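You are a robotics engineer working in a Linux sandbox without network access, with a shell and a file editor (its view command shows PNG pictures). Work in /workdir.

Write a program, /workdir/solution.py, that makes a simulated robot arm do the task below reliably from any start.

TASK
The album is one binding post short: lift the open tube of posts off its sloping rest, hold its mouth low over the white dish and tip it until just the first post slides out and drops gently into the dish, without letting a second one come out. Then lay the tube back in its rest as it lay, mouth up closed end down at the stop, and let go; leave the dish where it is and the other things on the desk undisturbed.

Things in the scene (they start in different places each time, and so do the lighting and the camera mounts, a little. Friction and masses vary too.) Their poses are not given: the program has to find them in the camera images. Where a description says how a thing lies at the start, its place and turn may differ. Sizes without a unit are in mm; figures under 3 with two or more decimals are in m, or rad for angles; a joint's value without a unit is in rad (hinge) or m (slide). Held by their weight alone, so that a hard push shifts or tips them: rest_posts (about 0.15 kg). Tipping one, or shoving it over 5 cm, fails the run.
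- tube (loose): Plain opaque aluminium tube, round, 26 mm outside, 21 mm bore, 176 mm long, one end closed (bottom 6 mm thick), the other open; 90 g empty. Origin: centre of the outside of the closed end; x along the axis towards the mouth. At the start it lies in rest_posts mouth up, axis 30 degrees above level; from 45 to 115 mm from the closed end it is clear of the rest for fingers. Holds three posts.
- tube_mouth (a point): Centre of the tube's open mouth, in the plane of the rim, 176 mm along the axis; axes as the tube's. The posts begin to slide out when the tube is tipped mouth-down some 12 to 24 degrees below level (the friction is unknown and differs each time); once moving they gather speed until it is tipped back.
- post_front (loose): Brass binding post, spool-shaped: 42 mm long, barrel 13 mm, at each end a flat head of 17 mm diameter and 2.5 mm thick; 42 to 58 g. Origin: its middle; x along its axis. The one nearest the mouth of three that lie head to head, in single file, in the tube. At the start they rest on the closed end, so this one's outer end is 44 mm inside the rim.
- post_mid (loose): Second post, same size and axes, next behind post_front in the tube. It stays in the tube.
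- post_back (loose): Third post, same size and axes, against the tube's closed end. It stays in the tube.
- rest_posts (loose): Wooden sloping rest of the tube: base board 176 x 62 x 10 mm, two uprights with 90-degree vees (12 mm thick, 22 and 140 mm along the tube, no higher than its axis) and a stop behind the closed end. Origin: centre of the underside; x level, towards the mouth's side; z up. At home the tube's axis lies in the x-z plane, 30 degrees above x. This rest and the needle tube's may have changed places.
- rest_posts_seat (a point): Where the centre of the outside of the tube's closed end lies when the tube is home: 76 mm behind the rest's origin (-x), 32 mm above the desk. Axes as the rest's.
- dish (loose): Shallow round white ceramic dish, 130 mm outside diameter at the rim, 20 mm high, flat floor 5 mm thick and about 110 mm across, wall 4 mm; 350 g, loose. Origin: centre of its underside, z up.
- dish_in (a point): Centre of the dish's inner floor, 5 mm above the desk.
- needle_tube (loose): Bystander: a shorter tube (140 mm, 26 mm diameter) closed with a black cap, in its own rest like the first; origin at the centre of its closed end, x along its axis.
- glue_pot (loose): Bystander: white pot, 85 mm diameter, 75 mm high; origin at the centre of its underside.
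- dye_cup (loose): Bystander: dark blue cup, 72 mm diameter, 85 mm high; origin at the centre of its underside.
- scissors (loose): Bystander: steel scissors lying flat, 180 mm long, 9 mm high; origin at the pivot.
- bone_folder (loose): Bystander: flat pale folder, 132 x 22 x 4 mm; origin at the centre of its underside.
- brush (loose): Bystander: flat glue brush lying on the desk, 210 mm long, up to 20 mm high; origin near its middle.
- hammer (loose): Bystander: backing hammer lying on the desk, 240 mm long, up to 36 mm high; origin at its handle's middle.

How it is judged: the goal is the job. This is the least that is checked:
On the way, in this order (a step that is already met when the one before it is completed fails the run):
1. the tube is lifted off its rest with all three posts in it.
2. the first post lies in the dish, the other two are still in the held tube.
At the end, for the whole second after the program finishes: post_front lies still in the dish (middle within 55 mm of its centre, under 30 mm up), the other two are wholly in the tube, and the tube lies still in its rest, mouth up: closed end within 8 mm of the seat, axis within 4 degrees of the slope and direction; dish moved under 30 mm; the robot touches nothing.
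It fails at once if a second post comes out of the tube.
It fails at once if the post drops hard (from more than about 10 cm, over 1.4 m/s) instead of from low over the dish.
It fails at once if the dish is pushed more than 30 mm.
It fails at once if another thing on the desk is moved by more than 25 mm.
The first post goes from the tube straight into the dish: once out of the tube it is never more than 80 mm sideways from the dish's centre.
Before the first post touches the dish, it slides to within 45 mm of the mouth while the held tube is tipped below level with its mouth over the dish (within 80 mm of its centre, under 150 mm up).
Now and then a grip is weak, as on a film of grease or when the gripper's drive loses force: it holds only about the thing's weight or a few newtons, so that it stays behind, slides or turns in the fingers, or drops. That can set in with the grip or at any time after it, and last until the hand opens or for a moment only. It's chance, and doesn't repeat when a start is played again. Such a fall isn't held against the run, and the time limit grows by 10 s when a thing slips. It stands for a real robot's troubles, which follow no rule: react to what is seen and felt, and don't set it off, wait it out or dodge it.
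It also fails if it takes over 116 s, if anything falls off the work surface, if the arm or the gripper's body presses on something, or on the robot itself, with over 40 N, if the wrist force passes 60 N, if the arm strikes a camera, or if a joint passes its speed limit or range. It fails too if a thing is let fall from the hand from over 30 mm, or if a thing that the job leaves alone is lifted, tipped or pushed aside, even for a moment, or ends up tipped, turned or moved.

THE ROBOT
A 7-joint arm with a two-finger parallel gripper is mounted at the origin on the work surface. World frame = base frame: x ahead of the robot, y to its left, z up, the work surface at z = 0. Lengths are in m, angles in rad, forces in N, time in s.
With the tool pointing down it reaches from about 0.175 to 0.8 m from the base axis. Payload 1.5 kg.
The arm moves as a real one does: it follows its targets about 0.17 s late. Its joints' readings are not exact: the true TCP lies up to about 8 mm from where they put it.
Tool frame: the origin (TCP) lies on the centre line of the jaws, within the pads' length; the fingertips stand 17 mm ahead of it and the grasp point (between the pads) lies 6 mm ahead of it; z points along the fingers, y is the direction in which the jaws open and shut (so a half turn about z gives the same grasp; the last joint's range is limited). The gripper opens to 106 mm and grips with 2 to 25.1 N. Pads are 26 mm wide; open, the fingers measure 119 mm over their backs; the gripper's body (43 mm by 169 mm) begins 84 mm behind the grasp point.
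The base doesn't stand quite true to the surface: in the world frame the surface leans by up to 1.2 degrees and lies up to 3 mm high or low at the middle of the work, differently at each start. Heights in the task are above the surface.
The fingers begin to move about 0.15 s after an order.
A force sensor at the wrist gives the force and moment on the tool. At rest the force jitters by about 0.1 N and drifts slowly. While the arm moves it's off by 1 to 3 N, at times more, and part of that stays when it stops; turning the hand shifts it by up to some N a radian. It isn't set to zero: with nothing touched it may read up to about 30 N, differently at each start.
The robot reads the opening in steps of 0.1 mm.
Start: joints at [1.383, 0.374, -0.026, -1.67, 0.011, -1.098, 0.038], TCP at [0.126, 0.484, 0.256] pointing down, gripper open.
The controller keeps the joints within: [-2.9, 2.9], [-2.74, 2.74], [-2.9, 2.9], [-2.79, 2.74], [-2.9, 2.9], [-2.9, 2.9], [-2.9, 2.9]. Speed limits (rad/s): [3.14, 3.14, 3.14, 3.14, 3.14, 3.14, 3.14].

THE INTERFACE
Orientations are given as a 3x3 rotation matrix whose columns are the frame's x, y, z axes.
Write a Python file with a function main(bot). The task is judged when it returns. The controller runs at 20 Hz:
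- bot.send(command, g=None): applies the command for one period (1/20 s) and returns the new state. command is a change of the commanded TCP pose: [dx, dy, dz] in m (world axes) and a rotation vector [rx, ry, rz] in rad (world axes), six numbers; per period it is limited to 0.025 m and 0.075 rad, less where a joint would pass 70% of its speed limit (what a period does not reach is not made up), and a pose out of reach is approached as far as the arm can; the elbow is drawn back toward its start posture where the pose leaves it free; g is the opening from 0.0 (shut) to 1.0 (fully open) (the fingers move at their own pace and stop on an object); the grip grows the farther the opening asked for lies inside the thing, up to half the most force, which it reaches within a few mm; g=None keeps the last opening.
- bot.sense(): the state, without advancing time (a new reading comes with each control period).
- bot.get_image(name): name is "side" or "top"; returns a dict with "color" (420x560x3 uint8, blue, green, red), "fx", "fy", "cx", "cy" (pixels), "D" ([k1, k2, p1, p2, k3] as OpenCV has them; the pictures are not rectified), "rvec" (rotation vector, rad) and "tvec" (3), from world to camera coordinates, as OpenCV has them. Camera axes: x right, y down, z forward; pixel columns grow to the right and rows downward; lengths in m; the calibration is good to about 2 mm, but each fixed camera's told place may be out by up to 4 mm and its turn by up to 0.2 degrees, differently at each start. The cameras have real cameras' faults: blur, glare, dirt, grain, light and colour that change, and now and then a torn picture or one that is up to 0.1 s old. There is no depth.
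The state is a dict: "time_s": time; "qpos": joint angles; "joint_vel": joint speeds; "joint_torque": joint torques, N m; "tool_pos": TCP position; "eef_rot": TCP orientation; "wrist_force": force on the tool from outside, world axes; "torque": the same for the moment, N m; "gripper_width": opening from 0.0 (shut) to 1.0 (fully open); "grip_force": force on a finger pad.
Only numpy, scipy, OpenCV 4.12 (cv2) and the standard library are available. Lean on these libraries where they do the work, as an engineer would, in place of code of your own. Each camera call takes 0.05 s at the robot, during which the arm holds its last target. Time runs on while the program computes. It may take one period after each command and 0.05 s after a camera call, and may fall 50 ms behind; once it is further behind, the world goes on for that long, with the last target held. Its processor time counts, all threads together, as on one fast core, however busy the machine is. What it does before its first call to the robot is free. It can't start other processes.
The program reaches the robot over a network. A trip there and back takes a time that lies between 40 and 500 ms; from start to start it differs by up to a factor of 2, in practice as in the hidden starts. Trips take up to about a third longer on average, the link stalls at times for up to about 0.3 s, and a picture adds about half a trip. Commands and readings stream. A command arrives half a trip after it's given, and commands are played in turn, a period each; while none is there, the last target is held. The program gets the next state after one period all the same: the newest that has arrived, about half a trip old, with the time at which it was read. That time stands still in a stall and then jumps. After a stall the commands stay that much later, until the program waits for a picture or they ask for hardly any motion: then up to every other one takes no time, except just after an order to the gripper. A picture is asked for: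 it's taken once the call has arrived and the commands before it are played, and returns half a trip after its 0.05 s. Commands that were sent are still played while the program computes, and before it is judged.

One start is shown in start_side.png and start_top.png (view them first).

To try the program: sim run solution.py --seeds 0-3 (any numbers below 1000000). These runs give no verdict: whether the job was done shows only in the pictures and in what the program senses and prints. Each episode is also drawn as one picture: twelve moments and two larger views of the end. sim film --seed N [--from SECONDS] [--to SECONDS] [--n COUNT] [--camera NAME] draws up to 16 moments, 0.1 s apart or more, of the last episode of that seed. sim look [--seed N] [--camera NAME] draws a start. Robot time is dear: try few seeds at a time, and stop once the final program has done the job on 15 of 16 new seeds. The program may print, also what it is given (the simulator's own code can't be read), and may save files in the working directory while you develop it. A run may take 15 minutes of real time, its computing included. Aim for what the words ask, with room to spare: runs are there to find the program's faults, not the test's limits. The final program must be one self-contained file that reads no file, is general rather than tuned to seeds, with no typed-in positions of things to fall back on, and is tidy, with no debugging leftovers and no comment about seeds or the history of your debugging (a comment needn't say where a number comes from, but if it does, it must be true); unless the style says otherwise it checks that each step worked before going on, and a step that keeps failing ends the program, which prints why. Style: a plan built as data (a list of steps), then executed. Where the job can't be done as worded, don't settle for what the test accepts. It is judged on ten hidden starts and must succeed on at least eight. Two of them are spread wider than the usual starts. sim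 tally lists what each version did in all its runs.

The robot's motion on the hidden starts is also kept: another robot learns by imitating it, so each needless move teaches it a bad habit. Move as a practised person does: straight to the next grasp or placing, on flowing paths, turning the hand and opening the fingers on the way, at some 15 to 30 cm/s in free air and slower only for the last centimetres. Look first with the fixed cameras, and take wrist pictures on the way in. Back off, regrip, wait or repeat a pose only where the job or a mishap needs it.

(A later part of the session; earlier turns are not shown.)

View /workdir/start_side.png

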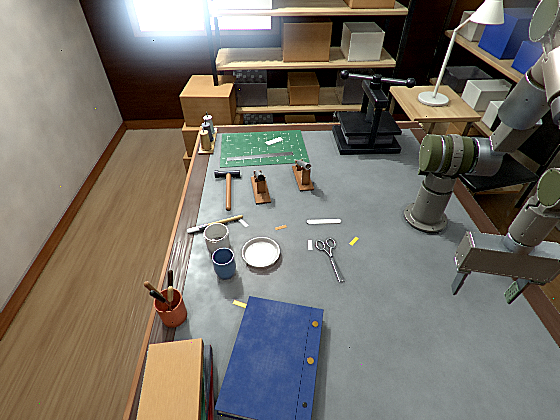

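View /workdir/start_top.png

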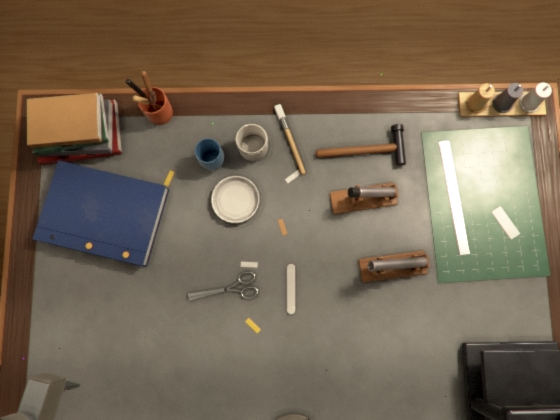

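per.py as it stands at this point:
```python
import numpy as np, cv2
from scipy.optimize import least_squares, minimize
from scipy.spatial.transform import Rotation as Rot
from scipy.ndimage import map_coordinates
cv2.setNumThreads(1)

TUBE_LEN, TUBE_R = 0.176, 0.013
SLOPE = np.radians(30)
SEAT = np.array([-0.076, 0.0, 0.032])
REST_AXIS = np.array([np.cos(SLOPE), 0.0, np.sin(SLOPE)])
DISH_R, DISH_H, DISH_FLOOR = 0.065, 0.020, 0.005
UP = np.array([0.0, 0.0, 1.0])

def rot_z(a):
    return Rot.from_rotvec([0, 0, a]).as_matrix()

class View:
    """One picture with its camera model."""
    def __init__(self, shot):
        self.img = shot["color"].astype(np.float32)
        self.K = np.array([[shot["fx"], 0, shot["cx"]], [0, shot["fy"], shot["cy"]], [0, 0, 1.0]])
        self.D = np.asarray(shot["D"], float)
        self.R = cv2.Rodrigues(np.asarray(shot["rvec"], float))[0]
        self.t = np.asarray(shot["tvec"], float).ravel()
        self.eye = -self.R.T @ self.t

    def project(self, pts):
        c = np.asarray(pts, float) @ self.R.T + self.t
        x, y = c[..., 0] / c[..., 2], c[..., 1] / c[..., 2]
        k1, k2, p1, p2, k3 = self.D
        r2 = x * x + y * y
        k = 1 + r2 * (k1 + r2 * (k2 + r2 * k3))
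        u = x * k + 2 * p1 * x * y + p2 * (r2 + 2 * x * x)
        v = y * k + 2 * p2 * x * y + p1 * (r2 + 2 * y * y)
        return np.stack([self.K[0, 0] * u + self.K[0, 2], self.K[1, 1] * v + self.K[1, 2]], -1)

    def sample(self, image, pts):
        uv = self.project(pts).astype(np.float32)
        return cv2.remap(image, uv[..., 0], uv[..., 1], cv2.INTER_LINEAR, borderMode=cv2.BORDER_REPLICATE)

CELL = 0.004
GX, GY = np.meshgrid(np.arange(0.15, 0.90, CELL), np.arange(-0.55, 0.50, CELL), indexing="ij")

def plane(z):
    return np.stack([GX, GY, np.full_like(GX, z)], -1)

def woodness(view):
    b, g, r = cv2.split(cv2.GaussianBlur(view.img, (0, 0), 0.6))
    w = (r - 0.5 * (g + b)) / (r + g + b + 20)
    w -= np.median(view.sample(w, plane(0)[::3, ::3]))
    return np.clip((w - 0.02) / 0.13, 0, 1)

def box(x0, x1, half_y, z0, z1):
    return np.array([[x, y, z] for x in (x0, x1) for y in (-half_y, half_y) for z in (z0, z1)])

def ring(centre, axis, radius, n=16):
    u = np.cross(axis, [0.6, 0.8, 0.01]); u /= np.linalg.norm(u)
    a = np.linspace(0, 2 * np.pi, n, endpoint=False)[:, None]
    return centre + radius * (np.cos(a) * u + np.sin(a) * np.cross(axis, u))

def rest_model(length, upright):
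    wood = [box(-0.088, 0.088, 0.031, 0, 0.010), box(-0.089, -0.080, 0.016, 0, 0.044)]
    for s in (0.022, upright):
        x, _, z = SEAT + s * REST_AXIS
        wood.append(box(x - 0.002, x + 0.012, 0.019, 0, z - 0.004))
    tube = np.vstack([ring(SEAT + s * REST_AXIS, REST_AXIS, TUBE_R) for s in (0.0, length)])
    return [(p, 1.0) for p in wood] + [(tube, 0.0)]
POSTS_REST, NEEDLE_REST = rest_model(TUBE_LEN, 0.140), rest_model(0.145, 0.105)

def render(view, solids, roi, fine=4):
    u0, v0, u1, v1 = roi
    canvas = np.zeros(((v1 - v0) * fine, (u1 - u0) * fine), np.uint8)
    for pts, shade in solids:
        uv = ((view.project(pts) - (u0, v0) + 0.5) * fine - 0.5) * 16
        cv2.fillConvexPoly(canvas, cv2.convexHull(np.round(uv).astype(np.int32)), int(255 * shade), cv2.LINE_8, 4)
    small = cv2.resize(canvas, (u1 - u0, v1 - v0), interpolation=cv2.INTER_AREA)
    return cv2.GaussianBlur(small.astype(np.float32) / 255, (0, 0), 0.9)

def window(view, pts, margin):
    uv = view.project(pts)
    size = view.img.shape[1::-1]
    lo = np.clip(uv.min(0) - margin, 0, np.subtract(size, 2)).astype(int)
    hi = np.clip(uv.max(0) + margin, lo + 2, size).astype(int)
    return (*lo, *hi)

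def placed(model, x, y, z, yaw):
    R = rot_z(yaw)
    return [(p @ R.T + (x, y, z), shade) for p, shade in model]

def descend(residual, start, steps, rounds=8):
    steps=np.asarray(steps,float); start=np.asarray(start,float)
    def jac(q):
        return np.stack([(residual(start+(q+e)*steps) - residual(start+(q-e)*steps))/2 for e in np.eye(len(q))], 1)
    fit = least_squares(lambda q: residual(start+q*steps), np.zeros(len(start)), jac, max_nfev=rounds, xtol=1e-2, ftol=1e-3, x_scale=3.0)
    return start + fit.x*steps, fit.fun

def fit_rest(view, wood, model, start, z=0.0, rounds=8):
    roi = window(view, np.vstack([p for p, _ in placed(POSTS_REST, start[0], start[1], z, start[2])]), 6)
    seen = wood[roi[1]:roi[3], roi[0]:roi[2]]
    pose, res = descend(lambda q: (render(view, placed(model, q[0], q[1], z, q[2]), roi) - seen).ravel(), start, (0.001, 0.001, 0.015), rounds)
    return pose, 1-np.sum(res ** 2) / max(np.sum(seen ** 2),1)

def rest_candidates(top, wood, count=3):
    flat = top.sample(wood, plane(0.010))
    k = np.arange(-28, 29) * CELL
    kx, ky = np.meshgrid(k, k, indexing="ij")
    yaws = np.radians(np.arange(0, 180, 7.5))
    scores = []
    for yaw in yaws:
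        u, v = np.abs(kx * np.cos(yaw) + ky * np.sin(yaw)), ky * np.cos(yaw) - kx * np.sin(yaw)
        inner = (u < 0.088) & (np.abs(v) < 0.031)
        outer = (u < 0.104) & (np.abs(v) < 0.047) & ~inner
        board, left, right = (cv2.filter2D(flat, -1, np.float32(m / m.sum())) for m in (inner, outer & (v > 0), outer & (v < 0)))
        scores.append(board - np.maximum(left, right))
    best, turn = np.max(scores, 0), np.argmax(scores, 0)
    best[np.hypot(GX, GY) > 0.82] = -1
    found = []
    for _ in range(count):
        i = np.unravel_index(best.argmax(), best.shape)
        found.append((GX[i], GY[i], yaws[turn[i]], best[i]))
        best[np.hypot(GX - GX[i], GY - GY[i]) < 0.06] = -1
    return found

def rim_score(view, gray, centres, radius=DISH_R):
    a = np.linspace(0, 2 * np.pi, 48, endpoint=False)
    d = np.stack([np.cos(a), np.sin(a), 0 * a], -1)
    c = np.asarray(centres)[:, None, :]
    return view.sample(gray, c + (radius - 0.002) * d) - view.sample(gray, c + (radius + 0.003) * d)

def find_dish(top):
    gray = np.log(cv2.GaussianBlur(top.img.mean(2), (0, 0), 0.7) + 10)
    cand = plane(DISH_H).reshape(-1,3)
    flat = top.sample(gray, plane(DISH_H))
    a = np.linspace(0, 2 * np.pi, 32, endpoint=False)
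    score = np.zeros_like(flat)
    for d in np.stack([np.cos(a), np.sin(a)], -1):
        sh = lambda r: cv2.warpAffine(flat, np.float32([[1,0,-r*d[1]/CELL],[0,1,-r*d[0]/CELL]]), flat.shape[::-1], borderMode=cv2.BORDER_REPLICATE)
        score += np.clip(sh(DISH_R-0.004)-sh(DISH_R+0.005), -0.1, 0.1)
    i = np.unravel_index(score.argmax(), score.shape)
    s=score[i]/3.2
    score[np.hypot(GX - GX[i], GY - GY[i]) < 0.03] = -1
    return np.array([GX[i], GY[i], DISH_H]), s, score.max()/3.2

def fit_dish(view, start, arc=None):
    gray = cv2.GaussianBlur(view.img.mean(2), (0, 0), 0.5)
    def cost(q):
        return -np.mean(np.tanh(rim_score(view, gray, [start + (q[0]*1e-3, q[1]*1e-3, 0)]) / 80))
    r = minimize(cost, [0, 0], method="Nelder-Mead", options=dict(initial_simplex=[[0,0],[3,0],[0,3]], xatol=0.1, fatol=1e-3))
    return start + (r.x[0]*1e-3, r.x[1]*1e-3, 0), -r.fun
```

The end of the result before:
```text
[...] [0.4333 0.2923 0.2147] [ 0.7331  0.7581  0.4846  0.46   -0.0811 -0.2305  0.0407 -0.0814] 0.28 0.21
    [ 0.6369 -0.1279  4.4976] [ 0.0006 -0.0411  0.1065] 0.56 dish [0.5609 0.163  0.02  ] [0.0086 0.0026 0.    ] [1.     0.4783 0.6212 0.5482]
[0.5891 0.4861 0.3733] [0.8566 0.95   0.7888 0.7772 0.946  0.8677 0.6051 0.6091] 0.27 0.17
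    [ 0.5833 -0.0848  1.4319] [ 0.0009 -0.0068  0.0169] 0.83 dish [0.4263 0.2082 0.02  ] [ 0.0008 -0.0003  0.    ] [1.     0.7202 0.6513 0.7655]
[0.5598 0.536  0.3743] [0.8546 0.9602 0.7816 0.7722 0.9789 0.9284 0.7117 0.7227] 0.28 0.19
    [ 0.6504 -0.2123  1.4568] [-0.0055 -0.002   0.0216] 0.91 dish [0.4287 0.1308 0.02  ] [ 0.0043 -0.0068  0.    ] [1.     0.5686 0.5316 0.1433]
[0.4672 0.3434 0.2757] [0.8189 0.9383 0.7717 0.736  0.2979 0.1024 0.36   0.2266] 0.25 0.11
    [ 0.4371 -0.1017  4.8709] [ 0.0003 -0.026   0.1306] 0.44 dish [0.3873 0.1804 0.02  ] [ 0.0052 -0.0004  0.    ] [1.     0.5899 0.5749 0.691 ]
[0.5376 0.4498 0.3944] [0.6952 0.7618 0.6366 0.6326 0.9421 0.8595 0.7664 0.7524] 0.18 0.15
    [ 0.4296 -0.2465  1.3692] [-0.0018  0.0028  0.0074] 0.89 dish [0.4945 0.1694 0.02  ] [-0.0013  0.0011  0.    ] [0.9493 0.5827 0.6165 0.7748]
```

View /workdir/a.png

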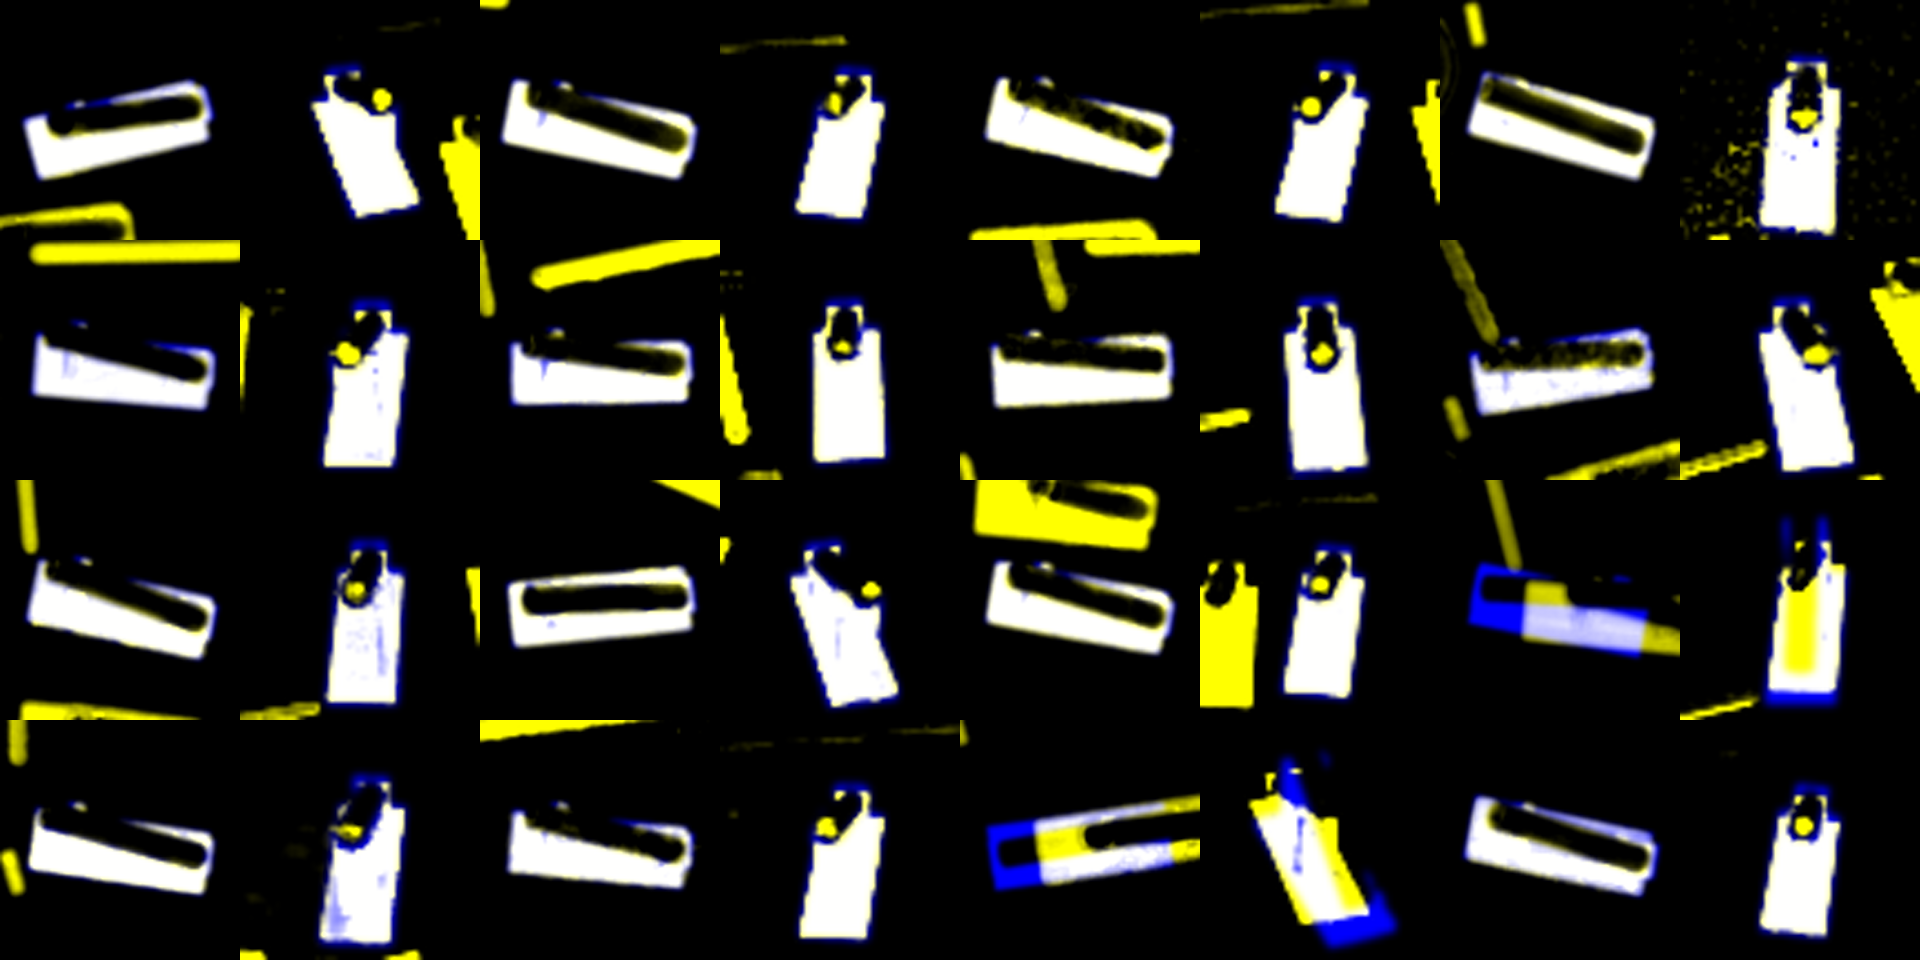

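```bash
cd /workdir; python3 - <<'E'
s=open('per.py').read()
s=s.replace("best[np.hypot(GX - GX[i], GY - GY[i]) < 0.06] = -1\n    return found","""dx, dy, c, s = GX - GX[i], GY - GY[i], np.cos(yaws[turn[i]]), np.sin(yaws[turn[i]])
        best[(np.abs(dx * c + dy * s) < 0.15) & (np.abs(dy * c - dx * s) < 0.05)] = -1
    return found""")
open('per.py','w').write(s)
E
cat > ex_body.py <<'E'
import pickle,os
def frame(yaw,pitch):
    return rot_z(yaw)@Rot.from_rotvec([0,-pitch,0]).as_matrix()
FLIP=np.diag([1.,-1,-1])
class A:
    def __init__(s,bot):
        s.bot=bot; s.st=bot.sense(); s.p=s.st['tool_pos'].copy(); s.R=s.st['eef_rot'].copy(); s.log=[]; s.ims=[]; s.tag=''
    def step(s,p,R,g=None):
        s.st=s.bot.send(np.r_[p-s.p,Rot.from_matrix(R@s.R.T).as_rotvec()],g); s.p,s.R=p,R
        s.log.append(dict(s.st,p=p,R=R,tag=s.tag))
    def hold(s,n,g=None):
        for _ in range(n): s.step(s.p,s.R,g)
    def go(s,p,R,T,g=None):
        p0,R0=s.p,s.R; rv=Rot.from_matrix(R@R0.T).as_rotvec(); n=int(T*20)
        for i in range(1,n+1):
            u=i/n; u=u*u*(3-2*u); s.step(p0+u*(p-p0),Rot.from_rotvec(u*rv).as_matrix()@R0,g)
    def pics(s,tag):
        a=s.bot.get_image('top');b=s.bot.get_image('side'); s.ims.append((tag,a,b,s.bot.sense())); return View(a),View(b)
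def main(bot):
    a=A(bot); top,side=a.pics('start'); w=woodness(top)
    res=[]
    for c in rest_candidates(top,w,2):
        for flip in (0,np.pi): res.append(fit_rest(top,w,POSTS_REST,(c[0],c[1],c[2]+flip)))
    P=max(res,key=lambda r:r[1])[0]; D=fit_dish(top,find_dish(top)[0])[0]; print(P,D)
    yaw=P[2]; F=frame(yaw,SLOPE); G=np.array([P[0],P[1],0])+rot_z(yaw)@(SEAT+0.090*REST_AXIS)
    Rg=F@FLIP; pg=G-0.006*Rg[:,2]
    a.tag='app'; a.go(pg+[0,0,.12],Rg,3.5,0.6); a.go(pg+0.04*F[:,2],Rg,1.); a.hold(12); a.pics('pre')
    a.tag='down';a.go(pg,Rg,1); a.hold(12); a.pics('at'); a.tag='close'; a.hold(25,0.0); a.pics('closed')
    a.tag='lift'; a.go(pg+0.02*F[:,2],Rg,.7);a.go(pg+[0,0,0.1],Rg,1); a.hold(12);a.pics('lift')
    def pose(m,th):
        F=frame(yaw,th); R=F@FLIP; return m-0.086*F[:,0]-0.006*R[:,2],R
    h=rot_z(yaw)[:,0]; m=np.array([D[0],D[1],0.030])+0.020*h
    a.tag='carry';a.go(*pose(m+[0,0,.1],0.1),2.); a.go(*pose(m,-np.radians(8)),1.5); a.hold(15); a.pics('dish')
    a.tag='tip'
    for th in np.arange(8,26,0.15): a.step(*pose(m,-np.radians(th)))
    a.tag='tipped';a.hold(20); a.pics('tipped')
    a.tag='back'
    for th in np.arange(26,5,-0.5): a.step(*pose(m,-np.radians(th)))
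    a.hold(15); a.pics('back')
    a.tag='up';a.go(*pose(m+[0,0,.04]-0.02*h,0.1),1.5);a.hold(15); a.pics('up')
    a.tag='ret';a.go(pg+[0,0,.1],Rg,2.5); a.go(pg+0.02*F[:,2]+0.003*F[:,0],Rg,1);a.go(pg+0.002*F[:,0],Rg,1); a.hold(10); a.tag='open';a.hold(15,0.6); a.go(pg+0.08*F[:,2],Rg,1)
    pickle.dump(dict(log=a.log,ims=a.ims,P=P,D=D),open('data/e_%d.pkl'%os.getpid(),'wb')); print(os.getpid())
E
cat per.py ex_body.py > ex.py; sim run ex.py --seeds 0; ls pics data | grep -v g_
```

```text
seed 0: ran (43.72 s, 0.35 s of it while the program computed)
  peaks (forces smoothed over 0.04 s; joint_speed as a share of its limit): {'wrist_N': 13.64, 'joint_speed': 0.59}
  printed:
    [ 0.5025047  -0.25638494  1.34912998] [0.55310912 0.12617282 0.02      ]
    4574
seed 0 drawn, picture: /workdir/pics/film_17_0.png
1 run
data:
e_4574.pkl

pics:
film_17_0.png
look_1.png
```

View /workdir/pics/film_17_0.png

```bash
cd /workdir; python3 -c "import matplotlib; print(matplotlib.__version__)"; cat > pl.py <<'E'
import numpy as np,cv2
def plot(t,series,fn,tags=None,W=1800,H=210):
    out=[]
    cols=[(0,0,220),(0,150,0),(220,0,0),(0,0,0),(200,0,200),(0,160,200),(120,120,120)]
    X=lambda x:(70+(x-t[0])/(t[-1]-t[0])*(W-80))
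    for name,y in series:
        y=np.asarray(y,float).reshape(len(t),-1); im=np.full((H,W,3),255,np.uint8); lo,hi=np.nanmin(y),np.nanmax(y)+1e-9
        Y=lambda v:H-12-(v-lo)/(hi-lo)*(H-30)
        for v in np.linspace(lo,hi,5):
            cv2.line(im,(70,int(Y(v))),(W,int(Y(v))),(225,225,225)); cv2.putText(im,'%.4g'%v,(0,int(Y(v))+4),0,.42,(0,0,0))
        for s in range(int(t[0])+1,int(t[-1])+1):
            cv2.line(im,(int(X(s)),0),(int(X(s)),H),(235,235,235)); cv2.putText(im,str(s),(int(X(s)),H-1),0,.33,(0,0,0))
        if tags is not None:
            for i in range(len(t)):
                if i==0 or tags[i]!=tags[i-1]:
                    cv2.line(im,(int(X(t[i])),0),(int(X(t[i])),H),(150,200,200)); cv2.putText(im,str(tags[i])[:9],(int(X(t[i])),24),0,.4,(0,100,100))
        for k in range(y.shape[1]): cv2.polylines(im,[np.int32(np.c_[X(t),Y(y[:,k])])],False,cols[k%7],1,cv2.LINE_AA)
        cv2.putText(im,name,(80,12),0,.5,(0,0,0)); out.append(im)
    cv2.imwrite(fn,np.vstack(out))
E
cat > t2.py <<'E'
from per import *; from pl import plot
import pickle,sys
d=pickle.load(open(sys.argv[1],'rb')); L=d['log']; g=lambda k:np.array([l[k] for l in L])
t=g('time_s'); R=g('eef_rot'); Rz=rot_z(d['P'][2])
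F=g('wrist_force');M=g('torque')
plot(t,[('pos err',(g('tool_pos')-g('p'))*1e3),('rot err',np.degrees(Rot.from_matrix(R@g('R').transpose(0,2,1)).as_rotvec()@Rz)),('pitch',np.degrees(np.arcsin(R[:,2,0]))),('F',(F-F[0])@Rz),('M',(M-M[0])@Rz),('grip',np.c_[g('grip_force'),g('gripper_width')*106/4]),('q',g('qpos'))],'a.png',g('tag'))
rows=[]
for tag,a,b,s in d['ims'][1:]:
    r=[]
    for im,h in((a,60),(b,45)):
        v=View(im); c=v.project(s['tool_pos']).astype(int); r.append(cv2.resize(cv2.getRectSubPix(im['color'],(2*h,2*h),(float(c[0]),float(c[1]))),(480,480),interpolation=cv2.INTER_CUBIC))
    rows.append(np.hstack(r))
cv2.imwrite('b.png',np.vstack([np.hstack(rows[i:i+2]) for i in range(0,8,2)]))
E
python3 t2.py data/e_4574.pkl
```

View /workdir/a.png

View /workdir/b.png

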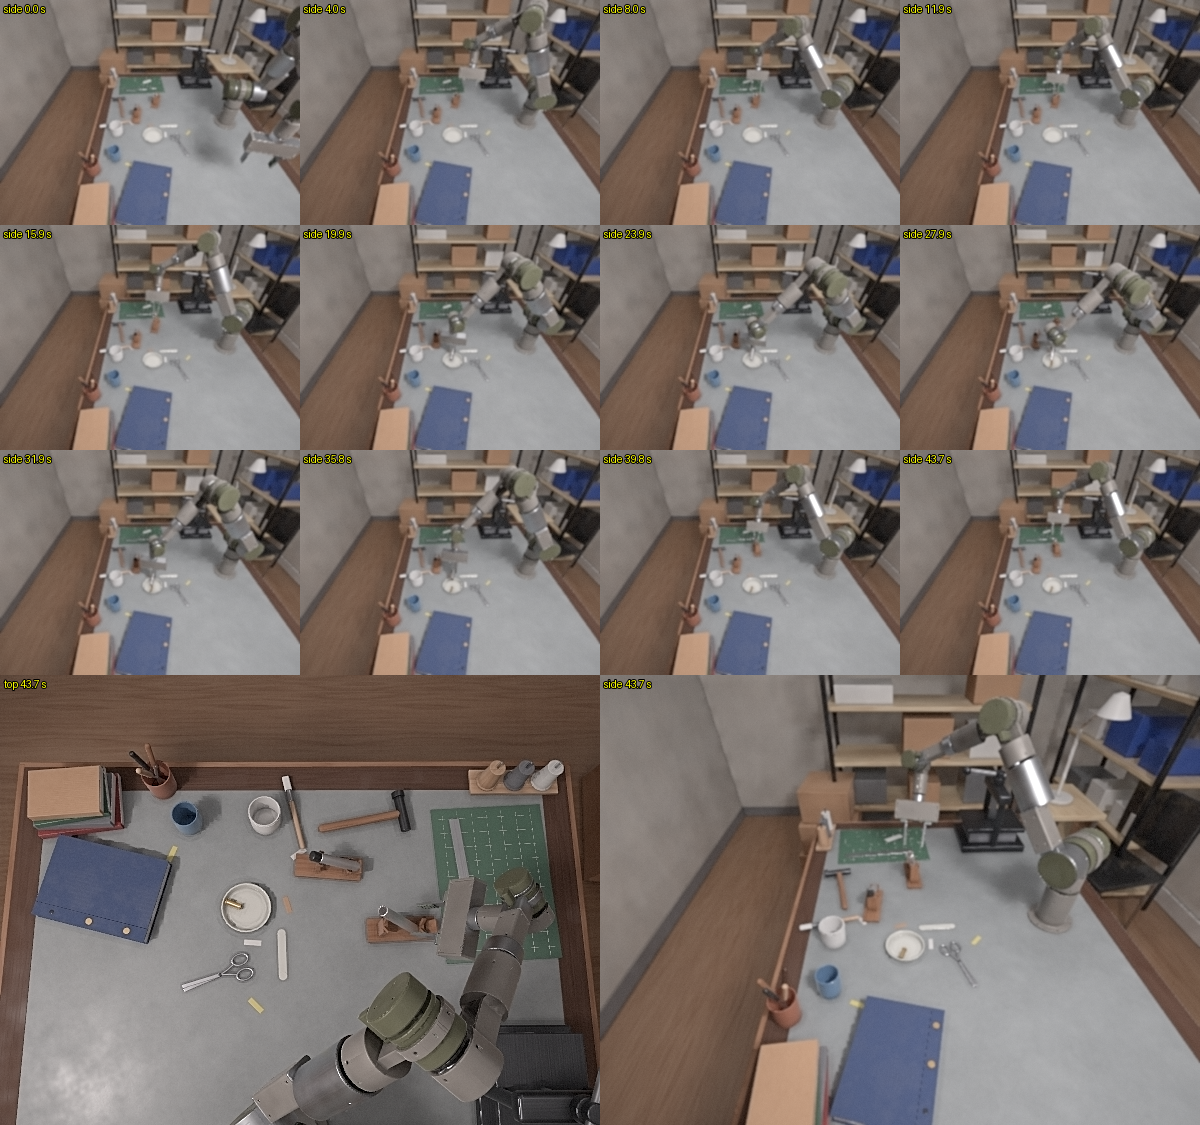

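```text
Traceback (most recent call last):
  File "<string>", line 1, in <module>
    import matplotlib; print(matplotlib.__version__)
    ^^^^^^^^^^^^^^^^^
ModuleNotFoundError: No module named 'matplotlib'
```

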